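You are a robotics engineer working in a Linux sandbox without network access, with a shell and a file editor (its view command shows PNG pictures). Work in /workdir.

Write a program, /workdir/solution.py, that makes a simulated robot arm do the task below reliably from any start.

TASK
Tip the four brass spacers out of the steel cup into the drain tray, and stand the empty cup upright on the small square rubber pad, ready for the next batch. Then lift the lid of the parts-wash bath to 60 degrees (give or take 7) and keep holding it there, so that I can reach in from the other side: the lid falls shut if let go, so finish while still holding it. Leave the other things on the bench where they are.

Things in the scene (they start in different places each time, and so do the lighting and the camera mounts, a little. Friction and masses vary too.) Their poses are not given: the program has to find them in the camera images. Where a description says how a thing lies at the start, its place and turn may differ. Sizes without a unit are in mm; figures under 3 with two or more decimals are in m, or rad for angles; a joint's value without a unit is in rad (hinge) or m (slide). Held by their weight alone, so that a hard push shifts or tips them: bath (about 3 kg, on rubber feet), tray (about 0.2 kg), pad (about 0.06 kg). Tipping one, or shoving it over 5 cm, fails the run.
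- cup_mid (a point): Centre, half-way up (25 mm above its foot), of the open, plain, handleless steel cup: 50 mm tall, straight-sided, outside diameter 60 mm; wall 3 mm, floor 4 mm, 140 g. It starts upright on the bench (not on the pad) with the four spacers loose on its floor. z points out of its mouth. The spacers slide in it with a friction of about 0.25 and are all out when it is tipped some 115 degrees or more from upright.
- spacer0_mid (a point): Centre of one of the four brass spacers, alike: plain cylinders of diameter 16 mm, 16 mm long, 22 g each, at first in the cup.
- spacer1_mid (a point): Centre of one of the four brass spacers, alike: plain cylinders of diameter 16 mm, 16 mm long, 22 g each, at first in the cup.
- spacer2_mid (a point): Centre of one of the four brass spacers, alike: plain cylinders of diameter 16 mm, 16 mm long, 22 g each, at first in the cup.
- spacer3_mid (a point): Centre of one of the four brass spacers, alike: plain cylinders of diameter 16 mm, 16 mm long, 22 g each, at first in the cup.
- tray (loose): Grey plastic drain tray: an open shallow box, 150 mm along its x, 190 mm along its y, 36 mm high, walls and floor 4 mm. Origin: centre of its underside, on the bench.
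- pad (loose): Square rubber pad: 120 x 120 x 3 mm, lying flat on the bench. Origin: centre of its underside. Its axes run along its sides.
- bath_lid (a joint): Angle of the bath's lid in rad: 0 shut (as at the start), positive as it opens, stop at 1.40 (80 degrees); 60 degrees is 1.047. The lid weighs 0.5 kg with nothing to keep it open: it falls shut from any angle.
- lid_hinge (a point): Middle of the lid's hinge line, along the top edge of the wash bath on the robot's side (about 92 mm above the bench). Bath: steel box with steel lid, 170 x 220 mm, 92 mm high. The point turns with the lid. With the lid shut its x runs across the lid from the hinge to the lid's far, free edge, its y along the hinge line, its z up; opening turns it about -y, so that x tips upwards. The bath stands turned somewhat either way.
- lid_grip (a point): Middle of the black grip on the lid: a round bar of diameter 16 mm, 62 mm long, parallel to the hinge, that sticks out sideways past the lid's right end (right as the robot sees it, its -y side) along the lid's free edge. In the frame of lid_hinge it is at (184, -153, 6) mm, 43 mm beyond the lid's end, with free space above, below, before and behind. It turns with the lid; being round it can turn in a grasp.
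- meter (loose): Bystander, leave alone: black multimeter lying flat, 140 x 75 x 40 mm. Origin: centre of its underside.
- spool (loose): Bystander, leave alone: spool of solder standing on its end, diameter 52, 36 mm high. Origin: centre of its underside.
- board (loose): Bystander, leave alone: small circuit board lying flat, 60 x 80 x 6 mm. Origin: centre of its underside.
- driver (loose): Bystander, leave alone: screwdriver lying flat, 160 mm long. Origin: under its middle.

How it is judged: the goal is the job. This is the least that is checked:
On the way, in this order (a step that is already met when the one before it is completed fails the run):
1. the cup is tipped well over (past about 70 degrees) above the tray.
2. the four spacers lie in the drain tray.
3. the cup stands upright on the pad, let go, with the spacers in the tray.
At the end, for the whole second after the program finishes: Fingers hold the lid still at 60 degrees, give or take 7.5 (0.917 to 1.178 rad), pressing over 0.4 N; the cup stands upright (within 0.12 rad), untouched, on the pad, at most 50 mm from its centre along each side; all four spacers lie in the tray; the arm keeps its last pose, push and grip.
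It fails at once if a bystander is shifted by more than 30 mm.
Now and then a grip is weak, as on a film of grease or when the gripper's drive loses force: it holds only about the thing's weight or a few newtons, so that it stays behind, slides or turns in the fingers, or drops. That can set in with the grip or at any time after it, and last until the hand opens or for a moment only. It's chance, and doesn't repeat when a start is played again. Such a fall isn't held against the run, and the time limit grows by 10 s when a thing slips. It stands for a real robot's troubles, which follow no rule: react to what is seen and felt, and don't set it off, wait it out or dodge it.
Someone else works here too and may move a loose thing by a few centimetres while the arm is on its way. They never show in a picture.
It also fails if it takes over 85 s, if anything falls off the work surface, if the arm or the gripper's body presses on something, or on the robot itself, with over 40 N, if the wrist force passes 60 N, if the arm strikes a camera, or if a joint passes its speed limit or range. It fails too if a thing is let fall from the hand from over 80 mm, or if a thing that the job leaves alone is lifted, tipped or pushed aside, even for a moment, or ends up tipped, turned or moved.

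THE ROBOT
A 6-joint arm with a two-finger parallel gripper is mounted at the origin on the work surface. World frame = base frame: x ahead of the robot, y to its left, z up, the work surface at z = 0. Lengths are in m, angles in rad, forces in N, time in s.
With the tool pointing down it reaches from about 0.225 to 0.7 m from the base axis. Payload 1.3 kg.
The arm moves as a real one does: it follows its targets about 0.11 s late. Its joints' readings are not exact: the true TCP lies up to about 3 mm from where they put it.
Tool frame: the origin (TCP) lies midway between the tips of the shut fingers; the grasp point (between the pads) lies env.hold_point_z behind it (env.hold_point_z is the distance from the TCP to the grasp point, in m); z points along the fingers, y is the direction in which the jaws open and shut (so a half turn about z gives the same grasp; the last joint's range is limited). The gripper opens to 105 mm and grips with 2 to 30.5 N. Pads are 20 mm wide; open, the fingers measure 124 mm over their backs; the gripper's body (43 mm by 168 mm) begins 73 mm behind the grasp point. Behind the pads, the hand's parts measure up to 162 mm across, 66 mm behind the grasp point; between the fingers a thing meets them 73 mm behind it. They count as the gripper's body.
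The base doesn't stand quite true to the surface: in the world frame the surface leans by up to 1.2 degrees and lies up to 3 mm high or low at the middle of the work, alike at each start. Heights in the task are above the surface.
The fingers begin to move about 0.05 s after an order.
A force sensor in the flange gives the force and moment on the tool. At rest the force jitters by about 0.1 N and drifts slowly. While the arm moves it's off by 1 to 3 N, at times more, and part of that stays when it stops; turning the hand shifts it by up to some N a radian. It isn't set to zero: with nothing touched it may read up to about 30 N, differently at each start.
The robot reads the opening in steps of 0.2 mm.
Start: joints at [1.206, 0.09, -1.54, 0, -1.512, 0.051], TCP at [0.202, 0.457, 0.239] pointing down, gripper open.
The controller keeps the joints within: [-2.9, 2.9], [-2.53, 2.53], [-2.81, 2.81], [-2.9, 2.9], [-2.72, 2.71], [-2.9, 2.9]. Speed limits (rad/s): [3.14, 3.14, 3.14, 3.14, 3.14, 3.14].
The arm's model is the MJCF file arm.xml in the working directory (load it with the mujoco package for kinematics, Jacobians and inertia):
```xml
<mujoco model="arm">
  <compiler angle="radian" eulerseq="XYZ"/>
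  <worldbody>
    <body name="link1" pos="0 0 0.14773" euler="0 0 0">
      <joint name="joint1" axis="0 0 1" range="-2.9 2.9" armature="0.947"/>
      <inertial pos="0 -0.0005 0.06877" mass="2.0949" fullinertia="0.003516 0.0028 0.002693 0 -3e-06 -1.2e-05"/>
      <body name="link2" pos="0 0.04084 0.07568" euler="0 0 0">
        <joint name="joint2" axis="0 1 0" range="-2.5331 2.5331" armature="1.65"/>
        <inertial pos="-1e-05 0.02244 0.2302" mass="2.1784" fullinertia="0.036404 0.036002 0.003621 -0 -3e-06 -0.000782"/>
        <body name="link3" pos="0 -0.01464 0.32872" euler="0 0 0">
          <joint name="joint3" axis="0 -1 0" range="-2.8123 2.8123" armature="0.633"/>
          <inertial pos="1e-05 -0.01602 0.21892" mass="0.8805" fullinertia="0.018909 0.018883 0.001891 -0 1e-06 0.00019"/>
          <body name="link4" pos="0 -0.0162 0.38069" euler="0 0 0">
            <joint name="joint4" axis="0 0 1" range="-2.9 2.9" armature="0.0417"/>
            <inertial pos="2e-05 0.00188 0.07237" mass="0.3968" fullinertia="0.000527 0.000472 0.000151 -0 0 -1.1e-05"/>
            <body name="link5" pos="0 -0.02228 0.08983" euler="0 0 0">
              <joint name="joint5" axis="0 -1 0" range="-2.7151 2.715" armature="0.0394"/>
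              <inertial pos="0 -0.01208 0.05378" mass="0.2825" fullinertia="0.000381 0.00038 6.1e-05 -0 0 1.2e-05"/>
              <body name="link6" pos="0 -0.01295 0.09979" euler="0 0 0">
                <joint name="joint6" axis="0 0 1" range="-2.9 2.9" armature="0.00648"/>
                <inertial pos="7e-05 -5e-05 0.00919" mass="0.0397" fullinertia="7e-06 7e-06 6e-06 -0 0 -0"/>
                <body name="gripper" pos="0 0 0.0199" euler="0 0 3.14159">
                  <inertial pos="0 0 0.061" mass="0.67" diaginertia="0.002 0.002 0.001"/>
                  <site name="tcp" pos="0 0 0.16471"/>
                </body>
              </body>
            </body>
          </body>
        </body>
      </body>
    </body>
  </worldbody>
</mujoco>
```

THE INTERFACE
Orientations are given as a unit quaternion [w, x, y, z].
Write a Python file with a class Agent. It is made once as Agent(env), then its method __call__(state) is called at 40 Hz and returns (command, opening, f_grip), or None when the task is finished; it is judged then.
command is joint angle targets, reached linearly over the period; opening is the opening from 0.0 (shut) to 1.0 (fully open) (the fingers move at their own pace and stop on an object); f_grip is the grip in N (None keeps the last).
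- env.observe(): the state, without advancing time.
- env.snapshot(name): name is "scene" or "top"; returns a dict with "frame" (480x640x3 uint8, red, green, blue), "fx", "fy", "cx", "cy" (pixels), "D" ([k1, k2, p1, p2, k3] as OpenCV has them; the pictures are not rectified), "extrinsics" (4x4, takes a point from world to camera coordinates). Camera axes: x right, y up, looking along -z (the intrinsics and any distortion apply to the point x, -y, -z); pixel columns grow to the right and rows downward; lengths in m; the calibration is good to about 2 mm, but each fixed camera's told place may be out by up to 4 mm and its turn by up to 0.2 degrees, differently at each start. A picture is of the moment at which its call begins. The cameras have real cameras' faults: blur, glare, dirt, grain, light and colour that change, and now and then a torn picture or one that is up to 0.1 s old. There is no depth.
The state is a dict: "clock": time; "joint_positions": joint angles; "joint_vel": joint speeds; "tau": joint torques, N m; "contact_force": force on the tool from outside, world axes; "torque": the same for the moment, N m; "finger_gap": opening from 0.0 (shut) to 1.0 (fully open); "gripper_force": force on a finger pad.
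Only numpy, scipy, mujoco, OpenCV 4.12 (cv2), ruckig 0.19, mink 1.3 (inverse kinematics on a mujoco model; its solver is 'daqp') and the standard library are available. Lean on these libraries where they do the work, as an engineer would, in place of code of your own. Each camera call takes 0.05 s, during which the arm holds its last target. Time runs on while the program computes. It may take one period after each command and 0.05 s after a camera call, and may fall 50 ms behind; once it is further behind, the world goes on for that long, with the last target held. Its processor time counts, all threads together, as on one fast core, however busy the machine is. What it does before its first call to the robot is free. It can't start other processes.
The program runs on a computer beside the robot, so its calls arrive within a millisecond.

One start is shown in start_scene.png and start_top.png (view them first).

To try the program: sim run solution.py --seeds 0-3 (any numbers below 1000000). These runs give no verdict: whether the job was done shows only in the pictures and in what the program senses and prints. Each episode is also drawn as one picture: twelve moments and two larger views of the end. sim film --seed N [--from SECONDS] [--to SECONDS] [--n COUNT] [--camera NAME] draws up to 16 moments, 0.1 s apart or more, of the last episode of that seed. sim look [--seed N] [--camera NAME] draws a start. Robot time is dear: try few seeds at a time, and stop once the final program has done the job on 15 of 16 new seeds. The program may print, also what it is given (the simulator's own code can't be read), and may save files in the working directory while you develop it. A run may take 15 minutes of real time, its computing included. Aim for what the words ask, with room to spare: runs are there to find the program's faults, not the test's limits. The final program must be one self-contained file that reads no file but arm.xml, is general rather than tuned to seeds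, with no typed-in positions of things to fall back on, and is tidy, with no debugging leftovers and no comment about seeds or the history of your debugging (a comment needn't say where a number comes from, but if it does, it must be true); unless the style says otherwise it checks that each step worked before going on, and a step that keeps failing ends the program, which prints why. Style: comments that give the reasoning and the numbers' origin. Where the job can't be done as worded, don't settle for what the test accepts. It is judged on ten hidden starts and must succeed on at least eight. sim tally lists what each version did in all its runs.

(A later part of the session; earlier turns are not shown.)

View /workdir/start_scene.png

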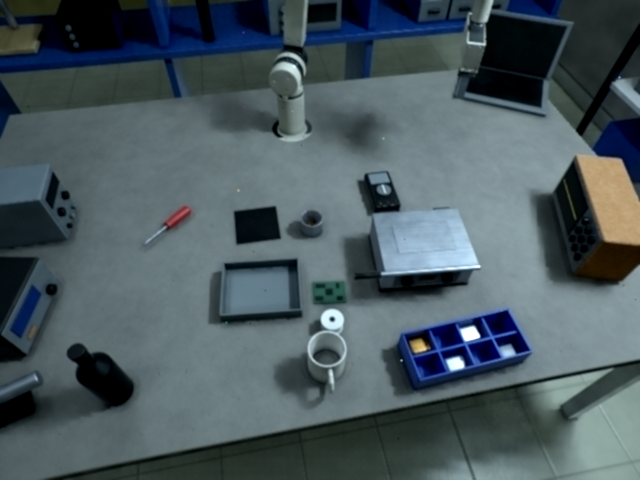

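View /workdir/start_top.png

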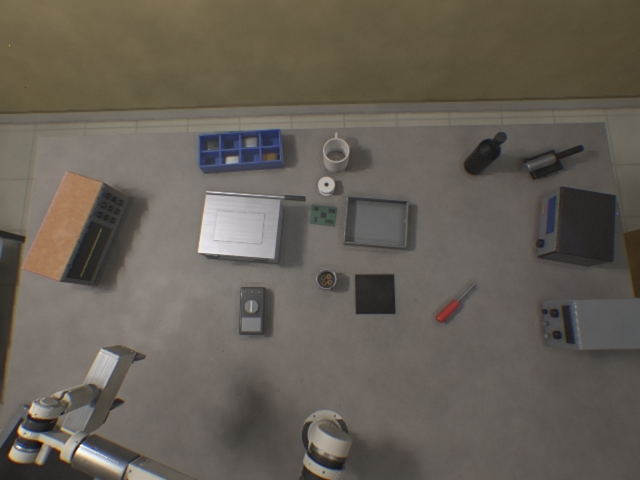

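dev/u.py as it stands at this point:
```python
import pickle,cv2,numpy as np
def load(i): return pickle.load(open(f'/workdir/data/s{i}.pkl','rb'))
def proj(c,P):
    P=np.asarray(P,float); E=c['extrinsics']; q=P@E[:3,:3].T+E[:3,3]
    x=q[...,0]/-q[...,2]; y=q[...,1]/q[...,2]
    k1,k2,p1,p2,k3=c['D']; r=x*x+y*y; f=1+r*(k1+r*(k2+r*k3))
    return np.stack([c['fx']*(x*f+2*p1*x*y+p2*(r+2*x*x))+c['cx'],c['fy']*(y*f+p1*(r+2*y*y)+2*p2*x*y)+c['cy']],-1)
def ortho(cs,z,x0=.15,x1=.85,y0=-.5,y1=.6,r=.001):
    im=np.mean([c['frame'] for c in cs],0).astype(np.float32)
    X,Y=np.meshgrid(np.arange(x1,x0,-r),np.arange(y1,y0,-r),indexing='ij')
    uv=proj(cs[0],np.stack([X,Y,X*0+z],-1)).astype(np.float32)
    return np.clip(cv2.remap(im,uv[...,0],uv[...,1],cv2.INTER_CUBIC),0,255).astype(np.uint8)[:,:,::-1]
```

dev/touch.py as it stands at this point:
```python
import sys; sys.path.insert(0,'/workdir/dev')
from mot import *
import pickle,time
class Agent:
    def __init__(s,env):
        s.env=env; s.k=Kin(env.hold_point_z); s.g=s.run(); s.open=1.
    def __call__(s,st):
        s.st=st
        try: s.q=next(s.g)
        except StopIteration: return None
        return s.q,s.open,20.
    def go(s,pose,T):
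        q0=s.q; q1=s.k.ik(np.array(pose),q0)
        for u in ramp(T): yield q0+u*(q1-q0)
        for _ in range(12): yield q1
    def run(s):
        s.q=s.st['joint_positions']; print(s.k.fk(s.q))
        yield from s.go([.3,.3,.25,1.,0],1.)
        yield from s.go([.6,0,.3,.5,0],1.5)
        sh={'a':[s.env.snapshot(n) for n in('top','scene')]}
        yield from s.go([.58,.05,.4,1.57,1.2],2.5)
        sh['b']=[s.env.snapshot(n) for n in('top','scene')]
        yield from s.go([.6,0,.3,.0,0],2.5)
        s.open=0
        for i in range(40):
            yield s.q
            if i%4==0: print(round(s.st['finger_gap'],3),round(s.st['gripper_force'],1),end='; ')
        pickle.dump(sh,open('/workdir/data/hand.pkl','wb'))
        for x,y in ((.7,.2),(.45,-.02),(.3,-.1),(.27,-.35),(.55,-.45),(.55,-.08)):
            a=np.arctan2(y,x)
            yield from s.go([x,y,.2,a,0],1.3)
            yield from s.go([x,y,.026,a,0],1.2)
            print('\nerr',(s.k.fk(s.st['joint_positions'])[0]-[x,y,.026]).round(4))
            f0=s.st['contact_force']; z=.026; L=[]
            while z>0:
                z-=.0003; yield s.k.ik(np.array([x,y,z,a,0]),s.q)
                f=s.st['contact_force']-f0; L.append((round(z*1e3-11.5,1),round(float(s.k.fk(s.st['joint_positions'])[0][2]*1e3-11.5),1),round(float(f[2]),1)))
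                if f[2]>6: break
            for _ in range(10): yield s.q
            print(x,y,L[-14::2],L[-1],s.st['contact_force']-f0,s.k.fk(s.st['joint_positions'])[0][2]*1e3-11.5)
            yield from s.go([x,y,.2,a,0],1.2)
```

```bash
cd /workdir; cat > solution.py <<'E'
"""Empty the cup into the tray, stand it on the pad, then hold the bath's lid open at 60 degrees.

Seeing:  the things' known outlines are fitted to the edges in both cameras; brass is told by colour.
Moving:  a hand pose is (x, y, z, yaw, lean): the grasp point, the heading across the level jaw axis,
         and how far the fingers lean from straight down towards that heading.
Pouring: the cup is taken with the hand leaning well over. Swinging the hand about the jaw axis to
         the opposite lean tips the cup far enough, with the mouth facing away from the hand.
"""
import itertools
import os

import cv2
import mink
import mujoco
import numpy as np
import ruckig
from scipy.interpolate import CubicSpline

cv2.setNumThreads(1)
rad = np.radians
UP = np.array([0.0, 0.0, 1.0])

DT = 0.025
FULL_OPENING = 0.105
CUP_R, CUP_H = 0.030, 0.050
GRIP_HEIGHT = 0.027         # above the cup's foot: leaves 12 mm under the leaning fingers' corners
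GRIP_LEAN = rad(58)         # the most that keeps the gripper's body above the tray and the meter
POUR_TILT = rad(126)        # the spacers are out by 115 degrees
CARRY_HEIGHT = 0.080        # the cup clears the tray's rim, yet nothing can fall as far as 80 mm
TRAVEL_HEIGHT = 0.170       # fingers well above the bath
CUP_OPENING = 0.090         # 15 mm to spare on each side, for about 8 mm of camera and arm error
CUP_FORCE, BAR_FORCE = 30.0, 20.0
HINGE = np.array([-0.092, 0.0, 0.092])      # in the bath's frame, whose origin is under mid-lid
BAR = np.array([0.184, -0.153, 0.006])      # in the hinge's frame
LID_GOAL = rad(60)
SEARCH_AREA = (0.18, 0.84, -0.60, 0.60)     # x and y limits: the arm's reach, with a margin


class Setback(Exception):
    """A step did not work, and may be tried again."""


def bench_z(x):
    """Height of the bench, measured by touching it. It is level along y to within the error."""
    return -0.001 - 0.02 * (x - 0.5)


def on_bench(xy, height=0.0):
    return np.array([xy[0], xy[1], bench_z(xy[0]) + height])


def heading(yaw):
    return np.stack([np.cos(yaw), np.sin(yaw), np.zeros_like(yaw)], -1)


def yaw_matrix(yaw):
    yaw = np.asarray(yaw, float)
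    x = heading(yaw)
    return np.stack([x, heading(yaw + np.pi / 2), np.broadcast_to(UP, x.shape)], -1)


def bearing(p):
    return np.arctan2(p[1], p[0])


def wrap(angle, period=2 * np.pi):
    return (angle + period / 2) % period - period / 2


def grid(*axes):
    return np.stack(np.meshgrid(*axes, indexing="ij"), -1).reshape(-1, len(axes))


# ---------------------------------------------------------------- seeing

def line(a, b, step=0.007):
    """Outline samples from a to b. Each row is a point and the outline's direction there."""
    a, b = np.array(a, float), np.array(b, float)
    length = np.linalg.norm(b - a)
    n = int(length / step)
    points = a + (b - a) * ((np.arange(n) + 0.5) / n)[:, None]
    return np.hstack([points, np.tile((b - a) / length, (n, 1))])


def rectangle(x0, x1, y0, y1, z):
    corners = [(x0, y0, z), (x1, y0, z), (x1, y1, z), (x0, y1, z)]
    return np.vstack([line(corners[i - 1], corners[i]) for i in range(4)])


def circle(r, z):
    a = np.linspace(0, 2 * np.pi, 40, endpoint=False)
    return np.hstack([r * heading(a) + z * UP, heading(a + np.pi / 2)])


# In the hinge's frame: the lid's plate (sized from pictures) and both sides of its grip bar.
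LID = np.vstack([rectangle(0.0, 0.190, -0.112, 0.112, 0.004)]
                + [line(BAR + (x, -0.031, 0), BAR + (x, 0.031, 0), 0.004) for x in (-0.008, 0.008)])

# name: outline of the top face, turns to search (degrees), half-length, half-width, height
THINGS = {
    "pad": (rectangle(-0.06, 0.06, -0.06, 0.06, 0.003), range(-45, 45, 6), 0.06, 0.06, 0.003),
    "tray": (rectangle(-0.073, 0.073, -0.093, 0.093, 0.036), range(-90, 90, 5), 0.075, 0.095, 0.036),
    "bath": (LID + np.r_[HINGE, 0, 0, 0], range(-64, 65, 4), 0.100, 0.115, 0.104),
    "meter": (rectangle(-0.07, 0.07, -0.0375, 0.0375, 0.04), range(-90, 90, 6), 0.07, 0.038, 0.04),
    "spool": (circle(0.026, 0.036), [0], 0.026, 0.026, 0.036),
}
GOOD_FIT = 0.4


class View:
    """One camera's undistorted picture, as a field of edge directions and as colour."""

    def __init__(self, shots, shift, arm_hulls):
        cal = shots[0]
        K = np.array([[cal["fx"], 0, cal["cx"]], [0, cal["fy"], cal["cy"]], [0, 0, 1.0]])
        E = np.array(cal["extrinsics"], float)
        E[:3, 3] -= E[:3, :3] @ shift
        self.P = (K @ np.diag([1.0, -1.0, -1.0]) @ E[:3]).astype(np.float32)
        self.eye = np.linalg.inv(E)[:3, 3]

        # The median of three frames drops a torn or stale one, and some of the grain.
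        a, b, c = (shot["frame"] for shot in shots)
        frame = np.maximum(np.minimum(a, b), np.minimum(np.maximum(a, b), c))
        self.rgb = cv2.undistort(frame, K, np.asarray(cal["D"], float)).astype(np.float32)

        self.clear = np.ones(frame.shape[:2], np.float32)
        for hull in arm_hulls:
            cv2.fillConvexPoly(self.clear, cv2.convexHull(np.rint(self.project(hull)).astype(np.int32)), 0)
        self.edges = cv2.merge([*self._edge_field(), self.clear])

    def _edge_field(self):
        """Steps and thin lines as (cos, sin) of twice their normal's angle, so that dark-on-light
        and light-on-dark count alike, scaled by the local contrast to be blind to the lighting."""
        grey = cv2.GaussianBlur(np.sqrt(cv2.cvtColor(self.rgb, cv2.COLOR_RGB2GRAY) + 4), (0, 0), 0.7)
        gx, gy = (cv2.Sobel(grey, -1, *d, scale=1 / 8) for d in ((1, 0), (0, 1)))
        xx, yy, xy = (cv2.Sobel(grey, -1, *d, scale=1 / 4) for d in ((2, 0), (0, 2), (1, 1)))
        ex, ey = gx * gx + xx * xx + xy * xy, gy * gy + yy * yy + xy * xy
        energy = ex + ey
        grain = 5 * float(np.median(energy[::4, ::4])) + 0.002
        scale = self.clear / (cv2.GaussianBlur(energy, (0, 0), 2.0) + 0.5 * energy + grain)
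        return [cv2.GaussianBlur(f * scale, (0, 0), 0.6) for f in (ex - ey, 2 * (gx * gy + xy * (xx + yy)))]

    def project(self, points):
        flat = np.ascontiguousarray(points, np.float32).reshape(-1, 1, 3)
        return cv2.perspectiveTransform(flat, self.P).reshape(*points.shape[:-1], 2)

    def sample(self, image, points):
        return cv2.remap(image, self.project(points), None, cv2.INTER_LINEAR)

    def support(self, points, directions):
        """How well an edge runs through each point in its direction, and whether it is in sight."""
        uv = self.project(points)
        d = self.project(points + 0.002 * directions) - uv
        dx, dy = d[..., 0], d[..., 1]
        f = cv2.remap(self.edges, uv, None, cv2.INTER_LINEAR)
        return (f[..., 0] * (dy * dy - dx * dx) - f[..., 1] * 2 * dx * dy) / (dx * dx + dy * dy + 1e-9), f[..., 2]

    def colours(self, points, blur):
        """Red, green and blue at the points, balanced on the grey bench, as shares of the brightness."""
        bench = self.sample(self.rgb, plan_view(SEARCH_AREA, 0.02, 0.0)).reshape(-1, 3)
        grey = np.median(bench, 0)
        rgb = self.sample(cv2.GaussianBlur(self.rgb, (0, 0), blur), points) / grey
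        share = rgb / (rgb.mean(-1, keepdims=True) + 0.25) * self.sample(self.clear, points)[..., None]
        return np.moveaxis(share, -1, 0)

    def brass(self, points, blur=0.8):
        r, g, b = self.colours(points, blur)
        return np.minimum(r - b, 1.6 * (g - b))


def plan_view(area, step, height):
    x, y = np.meshgrid(np.arange(area[0], area[1], step), np.arange(area[2], area[3], step), indexing="ij")
    return np.dstack([x, y, bench_z(x) + height])


def around(xy, reach):
    return xy[0] - reach, xy[0] + reach, xy[1] - reach, xy[1] + reach


def match(views, outline):
    """Mean edge support of each of several outlines; outline(view) gives points, directions, weights.
    What the arm hides is left out, but a nearly hidden outline cannot score well."""
    total = seen = whole = 0.0
    for view in views:
        points, directions, weight = outline(view)
        support, clear = view.support(points, directions)
        total = total + (support * weight).sum(1)
        seen = seen + (clear * weight).sum(1)
        whole = whole + (np.ones_like(clear) * weight).sum(1)
    return total / (0.75 * seen + 0.25 * whole)


def climb(score, start, step, rounds=3):
    """Pattern search for the best score near start. A step of zero holds that value fixed."""
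    moves = np.array(list(itertools.product(*[(0, -s, s) if s else (0,) for s in step])))
    best = np.array(start, float)
    for _ in range(rounds):
        for _ in range(5):
            scores = score(best + moves)
            best = best + moves[scores.argmax()]
            if scores.argmax() == 0:
                break
        moves = moves / 2
    return best, float(scores.max())


def fit_thing(views, name, start):
    """Refine a thing's (x, y, yaw)."""
    outline, turns = THINGS[name][:2]

    def score(poses):
        turn = yaw_matrix(poses[:, 2]).swapaxes(1, 2)
        points = outline[:, :3] @ turn + on_bench(poses.T).T[:, None]
        return match(views, lambda view: (points, outline[:, 3:] @ turn, 1.0))

    return climb(score, start, (0.003, 0.003, 0.025 if len(turns) > 1 else 0))


def search_thing(views, name, area, yaws, count):
    """The likeliest coarse poses: every 4 mm, edge votes summed in the plane of the thing's top."""
    cell, bins = 0.004, 18
    outline = THINGS[name][0][::2]
    rim = int(np.hypot(outline[:, 0], outline[:, 1]).max() / cell) + 2
    plane = plan_view(np.add(area, rim * cell * np.array([-1, 1, -1, 1])), cell, np.median(outline[:, 2]))
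    along_x, along_xy = (cv2.GaussianBlur(sum(v.support(plane, heading(a))[0] for v in views), (0, 0), 1.0)
                         for a in (0.0, np.pi / 4))
    votes = [along_x * float(np.cos(a)) + along_xy * float(np.sin(a))
             for a in np.arange(bins) * 2 * np.pi / bins]
    nx, ny = np.subtract(plane.shape[:2], 2 * rim)
    best, best_yaw = np.full((nx, ny), -np.inf, np.float32), np.zeros((nx, ny))
    for yaw in yaws:
        cells = np.rint(outline[:, :3] @ yaw_matrix(yaw).T / cell).astype(int) + rim
        angles = np.rint((bearing(outline[:, 3:].T) + yaw) * bins / np.pi).astype(int) % bins
        total = np.zeros_like(best)
        for (i, j, _), k in zip(cells, angles):
            total += votes[k][i:i + nx, j:j + ny]
        best_yaw[total > best] = yaw
        best = np.maximum(best, total)
    peaks = np.argwhere(best == cv2.dilate(best, np.ones((5, 5))))
    peaks = peaks[np.argsort(-best[tuple(peaks.T)])[:count]]
    return [np.r_[plane[i + rim, j + rim, :2], best_yaw[i, j]] for i, j in peaks]


def cup_match(views, centres, axes):
    """Edge support for cups with these centres and axes (pointing out of the mouth)."""
    a = np.linspace(0, 2 * np.pi, 24, endpoint=False)[:, None]
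    along = np.linspace(-0.02, 0.02, 6)[:, None]
    centre, axis = centres[:, None].astype(np.float32), axes[:, None].astype(np.float32)

    def outline(view):
        sight = view.eye - centre
        sight /= np.linalg.norm(sight, axis=-1, keepdims=True)
        facing = (sight * axis).sum(-1)
        side = np.cross(axis, sight)
        sideways = np.linalg.norm(side, axis=-1)
        side /= sideways[..., None] + 1e-9
        front = np.cross(side, axis)
        out, round_ = np.cos(a) * front + np.sin(a) * side, np.cos(a) * side - np.sin(a) * front
        near_half = np.cos(a.T) > 0.1
        straight = np.broadcast_to(axis, (len(axis), len(along), 3))
        points = [centre + CUP_H / 2 * axis + (CUP_R - 0.0015) * out, centre - CUP_H / 2 * axis + CUP_R * out,
                  centre + along * axis + CUP_R * side, centre + along * axis - CUP_R * side]
        # Of the end that faces away only the near half shows; the sides shrink when seen end-on.
        weights = [np.where(facing > 0, 1.0, 0.6 * near_half), np.where(facing < 0, 1.0, 0.6 * near_half),
                   np.repeat(sideways, 2 * len(along), 1)]
        return np.hstack(points), np.hstack([round_, round_, straight, straight]), np.hstack(weights)

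    return match(views, outline)


def cup_axis(yaw, tilt):
    return np.sin(tilt)[..., None] * heading(yaw) + np.cos(tilt)[..., None] * UP


def fit_standing_cup(views, xy, reach):
    """Centre and score of the best upright cup within reach of xy."""
    def score(p):
        return cup_match(views, on_bench(p.T, CUP_H / 2).T, np.tile(UP, (len(p), 1)))

    tries = plan_view(around(xy, reach), 0.004, 0.0).reshape(-1, 3)[:, :2]
    xy, fit = climb(score, tries[score(tries).argmax()], (0.002, 0.002))
    return on_bench(xy, CUP_H / 2), fit


def brass_spots(top, area, height=0.015):
    """Places and strengths of spacer-sized patches of brass, strongest first."""
    cell = 0.002
    plane = plan_view(area, cell, height)
    brass = cv2.GaussianBlur(top.brass(plane), (0, 0), 0.003 / cell)
    spots = []
    while len(spots) < 8:
        i, j = np.unravel_index(brass.argmax(), brass.shape)
        if brass[i, j] < 0.08:
            break
        spots.append((plane[i, j, :2], float(brass[i, j])))
        cv2.circle(brass, (int(j), int(i)), int(0.013 / cell), 0.0, -1)
    return spots


def lid_frame(bath, angle):
    """Origin and axes (as columns) of the hinge's frame."""
    c, s = np.cos(angle), np.sin(angle)
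    turn = yaw_matrix(bath[2])
    return on_bench(bath) + turn @ HINGE, turn @ np.array([[c, 0, -s], [0, 1, 0], [s, 0, c]])


def see_lid_angle(views, bath):
    angles = rad(np.arange(0.0, 80.0, 0.5))
    origin = lid_frame(bath, 0.0)[0]
    turns = np.array([lid_frame(bath, a)[1].T for a in angles])
    outline = LID[LID[:, 0] > 0.06]     # edges near the hinge say nothing about the angle
    scores = match(views, lambda view: (origin + outline[:, :3] @ turns, outline[:, 3:] @ turns, 1.0))
    return angles[scores.argmax()], scores.max()


# ---------------------------------------------------------------- the arm's geometry

def hand_axes(yaw, lean):
    z = np.sin(lean) * heading(yaw) - np.cos(lean) * UP
    y = heading(yaw - np.pi / 2)
    return np.column_stack([np.cross(y, z), y, z])


def between(a, b, u):
    """Poses on the way from a to b. The way curves round the base, as the arm itself turns."""
    def polar(p):
        return np.array([bearing(p), np.hypot(p[0], p[1]), *p[2:]])

    turn, r, *rest = (polar(a) + np.outer(u, polar(b) - polar(a))).T
    return np.column_stack([r * np.cos(turn), r * np.sin(turn), *rest])


class Arm:
    JOINT_LIMITS = np.array([2.9, 2.53, 2.81, 2.9, 2.71, 2.9]) - 0.08

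    def __init__(self, hold_point_z):
        self.model = mujoco.MjModel.from_xml_path("arm.xml")
        self.model.site("tcp").pos[2] -= hold_point_z
        self.tip = hold_point_z
        self.config = mink.Configuration(self.model)
        self.task = mink.FrameTask("tcp", "site", position_cost=1.0, orientation_cost=0.3, lm_damping=0.01)

    def frame(self, q, body=None):
        self.config.update(q)
        part = self.config.data.body(body) if body else self.config.data.site("tcp")
        return part.xpos.copy(), part.xmat.reshape(3, 3).copy()

    def solve(self, pose, q):
        """Joint angles for the pose, continuing from q; None if there are none nearby."""
        self.config.update(q)
        self.task.set_target(mink.SE3.from_rotation_and_translation(
            mink.SO3.from_matrix(hand_axes(*pose[3:])), pose[:3]))
        for _ in range(12):
            if np.abs(self.task.compute_error(self.config)).max() < 2e-4:
                return self.config.q if (np.abs(self.config.q) < self.JOINT_LIMITS).all() else None
            self.config.integrate_inplace(mink.solve_ik(self.config, [self.task], 1.0, "daqp", 1e-8, limits=[]), 1.0)
        return None

    def trace(self, poses, q):
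        """Joint angles along the poses, or None if the arm cannot follow them in one sweep."""
        path = []
        for pose in poses:
            q = self.solve(pose, q)
            if q is None:
                return None
            path.append(q)
        return np.array(path)

    def posture(self, pose):
        """Joint angles for the pose with the elbow up and the wrist unflipped, or None."""
        seed = np.array([bearing(pose), 0.5, -1.4, 0.0, -1.25, np.clip(bearing(pose) - pose[3], -2.8, 2.8)])
        path = self.trace([np.r_[pose[:4], share * pose[4]] for share in (0.4, 1.0)], seed)
        return None if path is None else path[-1]

    def hand_boxes(self, gap):
        """Corner pairs, in the tool's frame, of the body and the two fingers."""
        return [((-0.0215, -0.084, -0.145), (0.0215, 0.084, -0.066))] + [
            ((-0.01, side * gap / 2, -0.066), (0.01, side * (gap / 2 + 0.0095), self.tip)) for side in (-1, 1)]

    def hulls(self, q, gap):
        """Corners of boxes that cover the arm, to mask it in pictures. Link sizes are from pictures."""
        parts = [(None, box) for box in self.hand_boxes(gap)] + [
            ("link5", ((-0.028, -0.04, -0.03), (0.028, 0.015, 0.125))),
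            ("link4", ((-0.03, -0.05, -0.02), (0.03, 0.06, 0.12))),
            ("link3", ((-0.032, -0.048, 0.0), (0.032, 0.016, 0.38))),
            ("link2", ((-0.05, -0.06, -0.05), (0.05, 0.08, 0.38)))]
        hulls = []
        for body, box in parts:
            origin, axes = self.frame(q, body)
            hulls.append(origin + grid(*zip(*box)) @ axes.T)
        return hulls

    def spheres(self, q, gap):
        """Rows of x, y, z, radius that stand for the hand, the wrist and the forearm."""
        finger = grid([-0.006, 0.006], [-gap / 2 - 0.005, gap / 2 + 0.005], np.linspace(self.tip - 0.004, -0.06, 5))
        body = grid([-0.0165, 0.0165], np.linspace(-0.079, 0.079, 7), [-0.074, -0.105, -0.14])
        wrist = np.array([[0, 0.032, 0.09], [0, -0.03, 0.09], [0, 0, 0.03], [0, 0, -0.04], [0, 0, -0.11]])
        origin, axes = self.frame(q)
        rows = [np.c_[origin + np.vstack([finger, body]) @ axes.T, np.full(len(finger) + len(body), 0.005)],
                np.c_[origin - np.outer([0.18, 0.23], axes[:, 2]), [0.028, 0.028]]]
        origin, axes = self.frame(q, "link4")
        return np.vstack(rows + [np.c_[origin + wrist @ axes.T, np.full(len(wrist), 0.034)]])


def clearance(spheres, boxes):
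    """Least distance from the spheres to boxes (x, y, yaw, half-length, half-width, bottom, top)."""
    x, y, yaw, hx, hy, bottom, top = np.array(boxes).T
    dx, dy, z = spheres[:, :1] - x, spheres[:, 1:2] - y, spheres[:, 2:3] - bench_z(x)
    c, s = np.cos(yaw), np.sin(yaw)
    out = np.stack([np.abs(c * dx + s * dy) - hx, np.abs(c * dy - s * dx) - hy, np.maximum(z - top, bottom - z)])
    return (np.linalg.norm(np.maximum(out, 0), axis=0) + np.minimum(out.max(0), 0) - spheres[:, 3:]).min()


def timing(speed, acceleration):
    """A jerk-limited run from 0 to 1, one value per control period."""
    order, path = ruckig.InputParameter(1), ruckig.Trajectory(1)
    order.target_position = [1.0]
    order.max_velocity, order.max_acceleration, order.max_jerk = [speed], [acceleration], [7 * acceleration]
    ruckig.Ruckig(1).calculate(order, path)
    return [path.at_time(min(t, path.duration))[0][0] for t in np.arange(DT, path.duration + DT, DT)]


# ---------------------------------------------------------------- what is where

class Bench:
    """The things' latest known places."""

    def __init__(self):
        self.poses = {}
        self.small_things = []
        self.shifts = np.zeros((2, 3))

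    def survey(self, views):
        """Find everything, and from the two cameras' disagreement take out some of their error."""
        disagreement = []
        for name, (_, turns, *_) in THINGS.items():
            fits = [[fit_thing([view], name, start) for view in views]
                    for start in search_thing(views, name, SEARCH_AREA, rad(turns), 4)
                    if not self.taken(start)]
            if not fits:
                continue
            (top, top_fit), (scene, scene_fit) = max(fits, key=lambda f: f[0][1] + f[1][1])
            if (top_fit + scene_fit) / 2 > GOOD_FIT:
                self.poses[name] = 0.6 * top + 0.4 * scene
                if name != "meter":     # its rounded edges fit poorly
                    disagreement.append(scene[:2] - top[:2])
        for name in ("pad", "tray", "bath"):
            if name not in self.poses:
                raise Setback(f"cannot find the {name}")
        # The scene camera's slant view magnifies its error, so it gives way more.
        self.shifts[:, :2] += np.outer([0.4, -0.6], np.median(disagreement, 0))
        self.find_small_things(views[0])

    def taken(self, xy):
        return any(self.inside(name, xy, 0.0) for name in self.poses)

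    def inside(self, name, xy, margin):
        pose = self.poses[name]
        local = (np.asarray(xy)[:2] - pose[:2]) @ yaw_matrix(pose[2])[:2, :2]
        return bool((np.abs(local) < np.array(THINGS[name][2:4]) - margin).all())

    def find_small_things(self, top):
        """The screwdriver by its red handle (the shaft may point either way), the board by its green."""
        plane = plan_view(SEARCH_AREA, 0.004, 0.008)
        r, g, b = top.colours(plane, 1.5)
        self.small_things = []
        for colour, size in ((r - 2 * g + b, (0.125, 0.014, 0.0, 0.026)), (g - r, (0.04, 0.04, 0.0, 0.008))):
            _, labels = cv2.connectedComponents((colour > 0.5 * colour.max()).astype(np.uint8))
            points = plane[labels == labels.flat[colour.argmax()]][:, :2]
            long_axis = np.linalg.svd(points - points.mean(0), full_matrices=False)[2][0]
            self.small_things.append((*points.mean(0), bearing(long_axis), *size))

    def update(self, views, *names):
        """Find things again, as someone may have moved them. True if one has moved."""
        moved = False
        for name in names:
            old = self.poses[name]
            starts = [old] + search_thing(views, name, around(old, 0.08), old[2] + rad(np.arange(-30, 31, 5)), 2)
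            pose, fit = max((fit_thing(views, name, start) for start in starts), key=lambda f: f[1])
            if fit > GOOD_FIT:
                self.poses[name] = pose
                moved |= np.linalg.norm(pose[:2] - old[:2]) > 0.008
        return moved

    def obstacles(self):
        boxes = list(self.small_things)
        for name, pose in self.poses.items():
            hx, hy, height = THINGS[name][2:]
            turn = yaw_matrix(pose[2])[:2, :2]
            if name == "tray":
                parts = [(s * hx, 0, 0.002, hy, 0) for s in (-1, 1)] + [(0, s * hy, hx, 0.002, 0) for s in (-1, 1)]
            elif name == "bath":
                parts = [(0, 0, hx, hy, 0), (*(HINGE + BAR)[:2], 0.008, 0.04, 0.088)]
            else:
                parts = [(0, 0, hx, hy, 0)] if name != "pad" else []
            boxes += [(*(pose[:2] + turn @ (x, y)), pose[2], a, b, bottom, height) for x, y, a, b, bottom in parts]
        return boxes

    def full_cup(self, views):
        """The cup is the round thing with brass in it."""
        plane = plan_view(SEARCH_AREA, 0.004, 0.02)
        brass = cv2.GaussianBlur(views[0].brass(plane), (0, 0), 3.0)
        brass[np.hypot(plane[..., 0], plane[..., 1]) > 0.75] = 0
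        centre, fit = fit_standing_cup(views, plane.reshape(-1, 3)[brass.argmax()], 0.02)
        if fit < 0.25:
            raise Setback("cannot find the cup")
        return centre


# ---------------------------------------------------------------- the job

class Agent:
    def __init__(self, env):
        self.env = env
        self.arm = Arm(env.hold_point_z)
        self.bench = Bench()
        self.opening, self.grip_force = FULL_OPENING, CUP_FORCE
        self.held_width = None
        self.steps = self.job()

    def __call__(self, state):
        self.state = state
        if next(self.steps, "finished") == "finished":
            return None
        return self.q, self.opening / FULL_OPENING, self.grip_force

    def report(self, text):
        print(f"{self.state['clock']:5.1f} s  {text}")

    def job(self):
        self.q = np.array(self.state["joint_positions"])
        point, axes = self.arm.frame(self.q)
        self.pose = np.r_[point, bearing(-axes[:, 0]), 0.0]
        try:
            yield from self.retry(self.survey, 3)
            yield from self.retry(self.deal_with_cup, 4)
            yield from self.retry(self.open_lid, 4)
            self.report("done: holding the lid open")
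        except Setback as reason:
            self.report(f"giving up: {reason}")

    def retry(self, step, tries):
        for left in reversed(range(tries)):
            try:
                return (yield from step())
            except Setback as reason:
                if not left:
                    raise
                self.report(f"{reason}; trying again")
                yield from self.back_off()

    # ---- sensing and moving

    @property
    def gap(self):
        return self.state["finger_gap"] * FULL_OPENING

    def tick(self):
        """Send the present targets for one period, and notice if the held thing has gone."""
        yield
        if self.held_width and self.gap < self.held_width - 0.008:
            self.held_width = None
            raise Setback("lost the grip")

    def wait(self, seconds):
        for _ in range(round(seconds / DT)):
            yield from self.tick()

    def steady_force(self):
        readings = []
        for _ in range(4):
            yield from self.tick()
            readings.append(self.state["contact_force"])
        return np.mean(readings, 0)

    def look(self):
        yield from self.wait(0.15)      # the arm runs 0.11 s behind its targets
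        shots = [[self.env.snapshot(name) for name in ("top", "scene")] for _ in range(3)]
        hulls = self.arm.hulls(self.q, self.gap)
        views = [View(frames, shift, hulls) for frames, shift in zip(zip(*shots), self.bench.shifts)]
        yield from self.tick()
        return views

    def move(self, goal, speed=0.4, turn_speed=1.5, stop_force=None):
        """Go to a pose. With stop_force, stop and return True on meeting that much resistance."""
        start, goal = self.pose, np.array(goal, float)
        length, turn = np.linalg.norm(goal[:3] - start[:3]), np.linalg.norm(goal[3:] - start[3:])
        knots = np.linspace(0, 1, 3 + int(length / 0.04 + turn / 0.15))
        path = self.arm.trace(between(start, goal, knots), self.q)
        if path is None:
            raise Setback("out of reach")
        spline = CubicSpline(knots, path)
        joint_rate = np.abs(spline(knots, 1)).max()
        # Joints stay under 2 rad/s, against a limit of 3.14, and take 0.3 s or more to get there.
        rate = 1 / max(length / speed, turn / turn_speed, joint_rate / 2.0, 0.05)
        acceleration = 1 / max(length / 1.0, turn / 4.0, joint_rate / 6.0, 0.01)
        zero = (yield from self.steady_force()) if stop_force else None
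        for u in timing(rate, acceleration):
            self.q, self.pose = spline(u), between(start, goal, [u])[0]
            yield from self.tick()
            if stop_force and np.linalg.norm(self.state["contact_force"] - zero) > stop_force:
                # The targets have run ahead of the arm: take them back to where it is.
                self.pose[:3] = self.arm.frame(self.state["joint_positions"])[0]
                self.q = self.arm.solve(self.pose, self.q)
                return True
        return False

    def move_to_height(self, height, **how):
        return (yield from self.move(np.r_[on_bench(self.pose, height), self.pose[3:]], **how))

    def fingers(self, opening, force):
        """Work the fingers until they have stopped."""
        self.held_width, self.opening, self.grip_force = None, opening, force
        yield from self.wait(0.15)
        for _ in range(30):
            before = self.gap
            yield from self.wait(0.05)
            if abs(self.gap - before) < 0.0005:
                break

    def back_off(self):
        yield from self.fingers(max(self.opening, CUP_OPENING), self.grip_force)
        if self.pose[2] < TRAVEL_HEIGHT:
            yield from self.move_to_height(TRAVEL_HEIGHT)

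    # ---- choosing how to hold the hand

    def cost(self, q, gap, boxes):
        """Penalty for a posture: near an obstacle, stretched out, or with the wrist nearly straight."""
        if q is None:
            return np.inf
        spheres = self.arm.spheres(q, gap)
        crowding = max(0.0, 0.025 - clearance(spheres, boxes)) / 0.01
        # Tall clutter stands beyond the working area, so the low wrist stays within about 0.7 m.
        outreach = max(0.0, np.hypot(*spheres[-7:, :2].T).max() - 0.67) / 0.03
        straight_wrist = max(0.0, q[4] + 0.7) / 0.3
        near_limit = max(0.0, 0.3 - (Arm.JOINT_LIMITS - np.abs(q)).min()) / 0.2
        return crowding ** 2 + outreach ** 2 + straight_wrist ** 2 + near_limit ** 2

    def best_pose(self, point, lean, side, gap):
        """Cost and pose of the best heading at a point. Side says which way round the jaws are;
        the hand's natural way to lean is across the line from the base, so headings near that win."""
        boxes, options = self.bench.obstacles(), []
        for swing in sorted(rad(np.arange(-60, 61, 12)), key=abs):
            if options and min(options)[0] <= 0.5 * swing ** 2:
                break
            pose = np.r_[point, bearing(point) + side * np.pi / 2 + swing, lean]
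            options.append((self.cost(self.arm.posture(pose), gap, boxes) + 0.5 * swing ** 2, tuple(pose)))
        cost, pose = min(options)
        return cost, np.array(pose)

    def pour_poses(self, lean, side):
        """Cost, and the poses with the cup upright over the tray and tipped over it."""
        centre = on_bench(self.bench.poses["tray"], CARRY_HEIGHT)
        upright_cost, upright = self.best_pose(centre, lean, side, 2 * CUP_R)
        tipped_cost, tipped = self.best_pose(centre, lean - np.sign(lean) * POUR_TILT, side, 2 * CUP_R)
        # The spacers leave the lip moving forwards, so start a little short of the middle.
        upright[:3] = tipped[:3] = centre - 0.012 * np.sign(lean) * heading(tipped[3])
        return upright_cost + tipped_cost, upright, tipped

    def plan_grasp(self, cup):
        """The way to take the standing cup that also suits the pour and the pad."""
        options = []
        for side, lean in itertools.product((-1, 1), (-GRIP_LEAN, GRIP_LEAN)):
            cost, pose = self.best_pose(cup + (GRIP_HEIGHT - CUP_H / 2) * UP, lean, side, CUP_OPENING)
            cost += self.best_pose(on_bench(self.bench.poses["pad"], GRIP_HEIGHT), lean, side, CUP_OPENING)[0]
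            options.append((cost + self.pour_poses(lean, side)[0], side, tuple(pose)))
        cost, side, pose = min(options)
        if not np.isfinite(cost):
            raise Setback("no way to take the cup")
        return side, np.array(pose)

    # ---- the steps

    def survey(self):
        self.bench.survey((yield from self.look()))

    def deal_with_cup(self):
        views = yield from self.look()
        cup = self.bench.full_cup(views)
        side, grasp = self.plan_grasp(cup)
        self.opening = CUP_OPENING
        yield from self.move(np.r_[grasp[:2], TRAVEL_HEIGHT, grasp[3:]], speed=0.55)
        yield from self.move(grasp + (0, 0, 0.06, 0, 0))
        views = yield from self.look()
        cup, fit = fit_standing_cup(views, cup, 0.06)
        self.report(f"cup {cup} {fit}")
        grasp[:2] = cup[:2]
        yield from self.move(grasp + (0, 0, 0.06, 0, 0))
        if (yield from self.move(grasp, speed=0.08, stop_force=7.0)):
            raise Setback("the fingers met something on the way down")
        yield from self.fingers(0.0, CUP_FORCE)
        if abs(self.gap - 2 * CUP_R) > 0.004:
            raise Setback("missed the cup")
        self.held_width = self.gap
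        yield from self.move_to_height(CARRY_HEIGHT, speed=0.1)
        views = yield from self.look()
        self.bench.update(views, "tray", "pad")
        _, upright, tipped = self.pour_poses(grasp[4], side)
        yield from self.move(upright, speed=0.25)
        views = yield from self.look()
        if self.bench.update(views, "tray"):
            _, upright, tipped = self.pour_poses(grasp[4], side)
            yield from self.move(upright, speed=0.25)
        half = np.r_[tipped[:4], grasp[4] - np.sign(grasp[4]) * rad(75)]
        yield from self.move(half, turn_speed=1.2)
        yield from self.move(tipped, turn_speed=0.7)
        yield from self.wait(0.4)
        views = yield from self.look()
        yield from self.move(upright)
        _, place = self.best_pose(on_bench(self.bench.poses["pad"], GRIP_HEIGHT), grasp[4], side, CUP_OPENING)
        yield from self.move(np.r_[on_bench(place, CARRY_HEIGHT), place[3:]], speed=0.25)
        views = yield from self.look()
        self.bench.update(views, "tray", "pad")
        self.report(str(brass_spots(views[0], around(self.bench.poses["tray"], 0.1))))
        yield from self.move(np.r_[on_bench(self.bench.poses["pad"], GRIP_HEIGHT + 0.013), place[3:]], speed=0.15)
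        yield from self.move_to_height(GRIP_HEIGHT - 0.008, speed=0.02, stop_force=4.0)
        self.report(f"down {self.pose} {self.pose[2] - bench_z(self.pose[0]) - GRIP_HEIGHT}")
        yield from self.fingers(CUP_OPENING, CUP_FORCE)
        yield from self.move_to_height(TRAVEL_HEIGHT)
        views = yield from self.look()
        self.report(str(fit_standing_cup(views, self.bench.poses["pad"], 0.06)))

    def bar_point(self, angle):
        origin, axes = lid_frame(self.bench.poses["bath"], angle)
        return origin + axes @ BAR

    def open_lid(self):
        # Fingers straight down, one on each side of the bar: as the lid rises, it comes to rest
        # against the near finger rather than hanging by friction.
        yaw = self.pose[3] + wrap(self.bench.poses["bath"][2] + np.pi / 2 - self.pose[3], np.pi)
        self.opening = 0.06
        yield from self.move(np.r_[self.bar_point(0.0)[:2], TRAVEL_HEIGHT, yaw, 0.0])
        self.bench.update((yield from self.look()), "bath")
        yaw += wrap(self.bench.poses["bath"][2] + np.pi / 2 - yaw, np.pi)
        grasp = np.r_[self.bar_point(0.0) - 0.005 * UP, yaw, 0.0]
        yield from self.move(grasp + (0, 0, 0.045, 0, 0))
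        if (yield from self.move(grasp, speed=0.08, stop_force=7.0)):
            raise Setback("the fingers met something on the way to the lid's grip")
        yield from self.wait(0.15)
        zero = yield from self.steady_force()
        self.give = grasp[:3] - self.bar_point(0.0)
        self.opening = 0.0
        for force in np.r_[np.full(24, 6.0), np.linspace(6.0, BAR_FORCE, 16)]:
            self.grip_force = force
            yield from self.follow_lid(0.0, zero)
        if abs(self.gap - 0.016) > 0.004:
            raise Setback("missed the lid's grip")
        self.held_width = self.gap
        for u in timing(0.35, 0.6):
            yield from self.follow_lid(u * LID_GOAL, zero)
        views = yield from self.look()
        self.report(f"lid {see_lid_angle(views, self.bench.poses['bath'])} {self.give}")

    def follow_lid(self, angle, zero):
        """One period on the bar's arc, giving way to forces that the hinge cannot follow."""
        axes = lid_frame(self.bench.poses["bath"], angle)[1][:, :2]
        force = axes.T @ (self.state["contact_force"] - zero)
        force -= np.clip(force, -1.5, 1.5)
        # 0.5 mm/s per N is stable with the arm's lag up to a stiffness of about 20 N/mm.
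        self.give = np.clip(self.give + axes @ force * 0.0005 * DT, -0.025, 0.025)
        pose = np.r_[self.bar_point(angle) + self.give, self.pose[3:]]
        q = self.arm.solve(pose, self.q)
        if q is None:
            raise Setback("the lid's arc is out of reach")
        self.q, self.pose = q, pose
        yield from self.tick()
E
cat > dev/t2.py <<'E'
import sys,time,glob; sys.path[:0]=['/workdir','/workdir/dev']
import os; os.chdir('/workdir')
from solution import *
import u
np.set_printoptions(precision=3,suppress=True,linewidth=160)
class E: hold_point_z=.0115
for i in range(14):
    d=u.load(i); A=Agent(E()); B=A.bench; t=time.time()
    mk=lambda:[View(d[n],s,A.arm.hulls(d['st']['joint_positions'],.105)) for n,s in zip(('top','scene'),B.shifts)]
    V=mk(); t1=time.time(); B.survey(V); t2=time.time(); V=mk(); cup=B.full_cup(V); t3=time.time()
    side,g=A.plan_grasp(cup); t4=time.time()
    print(i,'t',np.diff([t,t1,t2,t3,t4]),'shift',B.shifts[0,:2],'cup',cup,round(fit_standing_cup(V,cup,.01)[1],2),{k:round(fit_thing(V,k,p)[1],2) for k,p in B.poses.items()},B.poses.get('meter'),np.array(B.small_things)[:,:3].ravel())
    _,up,tp=A.pour_poses(g[4],side); pl=A.best_pose(on_bench(B.poses['pad'],GRIP_HEIGHT),g[4],side,CUP_OPENING)[1]
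    for n,p,gap in(('grasp',g,.09),('up',up,.06),('tip',tp,.06),('place',pl,.09)):
        q=A.arm.posture(p); print('    ',n,side,round(np.degrees(p[3]-bearing(p))),round(np.degrees(p[4])),q,'clr %.3f cost %.2f'%(clearance(A.arm.spheres(q,gap),B.obstacles()),A.cost(q,gap,B.obstacles())))
E
python dev/t2.py
```

```text
0 t [0.046 0.314 0.047 0.079] shift [-0.004 -0.   ] cup [ 0.405 -0.16   0.026] 0.58 {'pad': 0.82, 'tray': 0.68, 'bath': 0.61, 'meter': 0.38, 'spool': 0.79} [ 0.83   0.318 -1.512] [ 0.348 -0.413 -0.738  0.652 -0.07  -1.395]
     grasp -1 -90 -58 [-0.839  0.519 -1.79   0.865 -1.494  0.726] clr 0.089 cost 0.00
     up -1 -113 -58 [-0.729  0.754 -1.29   1.086 -1.275  1.191] clr 0.053 cost 0.00
     tip -1 -77 68 [-0.013  0.942 -1.227 -1.169 -1.477  2.18 ] clr 0.044 cost 0.00
     place -1 -90 -58 [-0.95   0.742 -1.444  0.907 -1.523  0.861] clr 0.049 cost 0.00
1 t [0.11  0.267 0.043 0.069] shift [ 0.002 -0.003] cup [ 0.386 -0.379  0.026] 0.61 {'pad': 0.85, 'tray': 0.75, 'bath': 0.63, 'meter': 0.49, 'spool': 0.78} [ 0.3    0.231 -0.17 ] [ 0.271 -0.448  2.003  0.667 -0.024 -1.491]
     grasp -1 -90 -58 [-1.161  0.734 -1.453  0.906 -1.524  0.859] clr 0.029 cost 0.00
     up -1 -101 -58 [-0.812  0.715 -1.349  1.    -1.448  1.063] clr 0.048 cost 0.00
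     tip -1 -89 68 [-0.044  0.908 -1.276 -1.038 -1.64   2.278] clr 0.043 cost 0.00
     place -1 -90 -58 [-0.254  0.699 -1.516  0.901 -1.514  0.831] clr 0.046 cost 0.00
2 t [0.153 0.299 0.057 0.109] shift [-0.002  0.002] cup [ 0.506 -0.014  0.024] 0.48 {'pad': 0.81, 'tray': 0.72, 'bath': 0.63, 'meter': 0.43, 'spool': 0.76} [0.24  0.258 0.133] [ 0.346 -0.408 -0.837  0.705  0.067  1.505]
     grasp -1 -114 -58 [-0.492  0.455 -1.879  1.121 -1.225  0.875] clr 0.023 cost 0.04
     up -1 -101 -58 [-0.596  0.831 -1.173  1.004 -1.462  1.128] clr 0.047 cost 0.16
     tip -1 -77 68 [ 0.137  0.885 -1.321 -1.165 -1.472  2.218] clr 0.044 cost 0.00
     place -1 -90 -58 [-1.029  0.757 -1.419  0.909 -1.527  0.871] clr 0.026 cost 0.00
3 t [0.164 0.257 0.052 0.098] shift [-0.     0.001] cup [ 0.53  -0.14   0.023] 0.58 {'pad': 0.82, 'tray': 0.76, 'bath': 0.68, 'meter': 0.48, 'spool': 0.82} [0.344 0.255 0.085] [ 0.415 -0.397 -0.55   0.659 -0.047  1.373]
     grasp 1 90 -58 [ 0.161  0.755 -1.544 -0.891 -1.476 -0.754] clr 0.043 cost 0.00
     up 1 113 -58 [-0.118  0.826 -1.309 -1.112 -1.235 -1.104] clr 0.042 cost 0.00
     tip 1 65 68 [-0.818  0.87  -1.205  1.262 -1.328 -2.023] clr 0.047 cost 0.08
     place 1 102 -58 [-0.092  0.574 -1.828 -1.007 -1.324 -0.737] clr 0.028 cost 0.00
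4 t [0.124 0.259 0.052 0.207] shift [-0.003 -0.001] cup [ 0.561 -0.316  0.023] 0.59 {'pad': 0.84, 'tray': 0.69, 'bath': 0.66, 'meter': 0.59, 'spool': 0.79} [0.297 0.249 0.29 ] [ 0.415 -0.407 -0.758  0.583  0.013  1.65 ]
     grasp -1 -102 -58 [-0.864  0.861 -1.251  1.02  -1.399  1.038] clr 0.057 cost 0.00
     up -1 -113 -58 [-0.591  0.838 -1.161  1.08  -1.28   1.241] clr 0.047 cost 0.24
     tip -1 -53 68 [ 0.061  0.751 -1.546 -1.465 -1.094  2.211] clr 0.027 cost 0.00
     place -1 -90 -58 [-0.306  0.503 -1.814  0.861 -1.493  0.716] clr 0.052 cost 0.00
5 t [0.143 0.263 0.052 0.098] shift [-0.    -0.002] cup [ 0.519 -0.007  0.024] 0.55 {'pad': 0.82, 'tray': 0.69, 'bath': 0.66, 'meter': 0.44, 'spool': 0.75} [0.291 0.257 0.203] [ 0.411 -0.433 -0.705  0.645 -0.04   1.653]
     grasp -1 -78 58 [ 0.452  0.587 -1.813 -1.009 -1.322  2.402] clr 0.025 cost 0.00
     up -1 -79 58 [-0.136  0.77  -1.391 -1.005 -1.407  2.167] clr 0.044 cost 0.00
     tip -1 -103 -68 [-0.909  0.827 -1.274  1.158 -1.514  1.02 ] clr 0.046 cost 0.00
     place -1 -54 58 [-0.231  0.205 -2.342 -1.294 -1.074  2.454] clr 0.030 cost 0.00
6 t [0.133 0.261 0.042 0.092] shift [0.001 0.   ] cup [0.453 0.092 0.025] 0.44 {'pad': 0.83, 'tray': 0.69, 'bath': 0.64, 'meter': 0.66, 'spool': 0.78} [ 0.328  0.27  -0.229] [ 0.32  -0.405 -0.437  0.686 -0.078  1.257]
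     grasp -1 -90 -58 [-0.24   0.573 -1.709  0.878 -1.498  0.757] clr 0.078 cost 0.00
     up -1 -113 -58 [-0.727  0.803 -1.213  1.082 -1.278  1.221] clr 0.053 cost 0.02
     tip -1 -65 68 [-0.036  0.849 -1.384 -1.3   -1.287  2.181] clr 0.047 cost 0.00
     place -1 -90 -58 [-0.751  0.563 -1.724  0.876 -1.497  0.752] clr 0.078 cost 0.00
7 t [0.074 0.264 0.044 0.064] shift [-0.002  0.001] cup [ 0.432 -0.153  0.025] 0.58 {'pad': 0.84, 'tray': 0.7, 'bath': 0.61, 'meter': 0.57, 'spool': 0.81} [ 0.363  0.237 -0.324] [ 0.367 -0.368 -0.503  0.684 -0.114  1.319]
     grasp -1 -90 58 [ 0.152  0.564 -1.836 -0.851 -1.451  2.5  ] clr 0.063 cost 0.00
     up -1 -79 58 [-0.122  0.903 -1.181 -1.009 -1.426  2.088] clr 0.043 cost 0.12
     tip -1 -115 -68 [-0.849  0.813 -1.297  1.264 -1.328  1.081] clr 0.050 cost 0.00
     place -1 -78 58 [ 0.404  0.688 -1.658 -1.022 -1.328  2.34 ] clr 0.033 cost 0.00
8 t [0.03  0.265 0.041 0.116] shift [0.002 0.001] cup [ 0.454 -0.153  0.025] 0.57 {'pad': 0.83, 'tray': 0.79, 'bath': 0.68, 'meter': 0.47, 'spool': 0.75} [ 0.27   0.248 -0.215] [ 0.364 -0.41  -0.989  0.677 -0.034  1.345]
     grasp -1 -66 58 [ 0.187  0.401 -2.089 -1.143 -1.188  2.432] clr 0.032 cost 0.00
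     up -1 -67 58 [-0.02   0.87  -1.241 -1.108 -1.238  2.011] clr 0.041 cost 0.16
     tip -1 -127 -68 [-0.695  0.779 -1.353  1.379 -1.126  1.112] clr 0.049 cost 0.00
     place -1 -90 58 [-0.162  0.598 -1.782 -0.861 -1.456  2.476] clr 0.041 cost 0.00
9 t [0.048 0.258 0.041 0.091] shift [-0.001  0.001] cup [0.513 0.005 0.024] 0.56 {'pad': 0.81, 'tray': 0.74, 'bath': 0.61, 'meter': 0.56, 'spool': 0.68} [ 0.307  0.227 -0.11 ] [ 0.372 -0.383 -0.667  0.635  0.006  1.397]
     grasp 1 102 -58 [ 0.479  0.575 -1.831 -1.007 -1.322 -0.733] clr 0.024 cost 0.02
     up 1 113 -58 [ 0.096  0.788 -1.371 -1.116 -1.23  -1.078] clr 0.042 cost 0.00
     tip 1 65 68 [-0.62   0.835 -1.265  1.264 -1.328 -2.049] clr 0.047 cost 0.00
     place 1 90 -58 [-0.236  0.849 -1.39  -0.904 -1.497 -0.814] clr 0.040 cost 0.00
10 t [0.031 0.258 0.042 0.163] shift [0.001 0.001] cup [ 0.459 -0.202  0.025] 0.57 {'pad': 0.85, 'tray': 0.74, 'bath': 0.65, 'meter': 0.46, 'spool': 0.78} [0.318 0.278 0.053] [ 0.432 -0.375  2.07   0.694  0.001  1.608]
     grasp -1 -42 58 [-0.002  0.226 -2.329 -1.568 -0.883  2.43 ] clr 0.024 cost 0.01
     up -1 -79 58 [-0.101  0.877 -1.224 -1.009 -1.422  2.104] clr 0.043 cost 0.00
     tip -1 -115 -68 [-0.838  0.79  -1.333  1.265 -1.329  1.067] clr 0.049 cost 0.00
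     place -1 -102 58 [ 0.174  0.959 -1.207 -0.796 -1.655  2.37 ] clr 0.016 cost 0.73
11 t [0.029 0.252 0.04  0.135] shift [ 0.001 -0.001] cup [ 0.52  -0.329  0.024] 0.61 {'pad': 0.85, 'tray': 0.76, 'bath': 0.68, 'meter': 0.52, 'spool': 0.72} [ 0.291  0.222 -0.262] [ 0.31  -0.438 -0.773  0.817  0.263 -1.556]
     grasp 1 78 58 [-0.931  0.793 -1.361  1.019 -1.389 -2.147] clr 0.025 cost 0.00
     up 1 67 58 [-0.689  0.833 -1.167  1.08  -1.281 -1.903] clr 0.050 cost 0.20
     tip 1 115 -68 [-0.009  0.877 -1.339 -1.298 -1.287 -0.979] clr 0.046 cost 0.00
     place 1 90 58 [-0.328  0.787 -1.376  0.912 -1.53  -2.257] clr 0.055 cost 0.00
12 t [0.052 0.268 0.042 0.107] shift [ 0.001 -0.001] cup [ 0.551 -0.198  0.023] 0.58 {'pad': 0.84, 'tray': 0.75, 'bath': 0.67, 'meter': 0.54, 'spool': 0.79} [ 0.295  0.286 -0.051] [ 0.368 -0.42  -0.715  0.654 -0.009  1.307]
     grasp -1 -78 58 [ 0.067  0.728 -1.594 -1.025 -1.332  2.313] clr 0.063 cost 0.00
     up -1 -79 58 [-0.22   0.881 -1.215 -1.009 -1.423  2.1  ] clr 0.043 cost 0.01
     tip -1 -115 -68 [-0.955  0.793 -1.326  1.265 -1.329  1.071] clr 0.048 cost 0.00
     place -1 -66 58 [ 0.442  0.479 -1.981 -1.16  -1.178  2.392] clr 0.031 cost 0.00
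13 t [0.107 0.318 0.046 0.135] shift [-0.003 -0.001] cup [ 0.565 -0.07   0.023] 0.57 {'pad': 0.76, 'tray': 0.66, 'bath': 0.61, 'meter': 0.35, 'spool': 0.74} [0.19  0.365 0.451] [ 0.373 -0.415 -0.809  0.747  0.059  1.634]
     grasp 1 90 58 [-0.491  0.803 -1.351  0.914 -1.533 -2.248] clr 0.070 cost 0.00
     up 1 79 58 [-0.954  0.818 -1.188  1.004 -1.462 -2.017] clr 0.050 cost 0.08
     tip 1 103 -68 [-0.217  0.873 -1.336 -1.164 -1.472 -0.92 ] clr 0.044 cost 0.00
     place 1 90 58 [-0.308  0.61  -1.654  0.885 -1.502 -2.364] clr 0.051 cost 0.00
```

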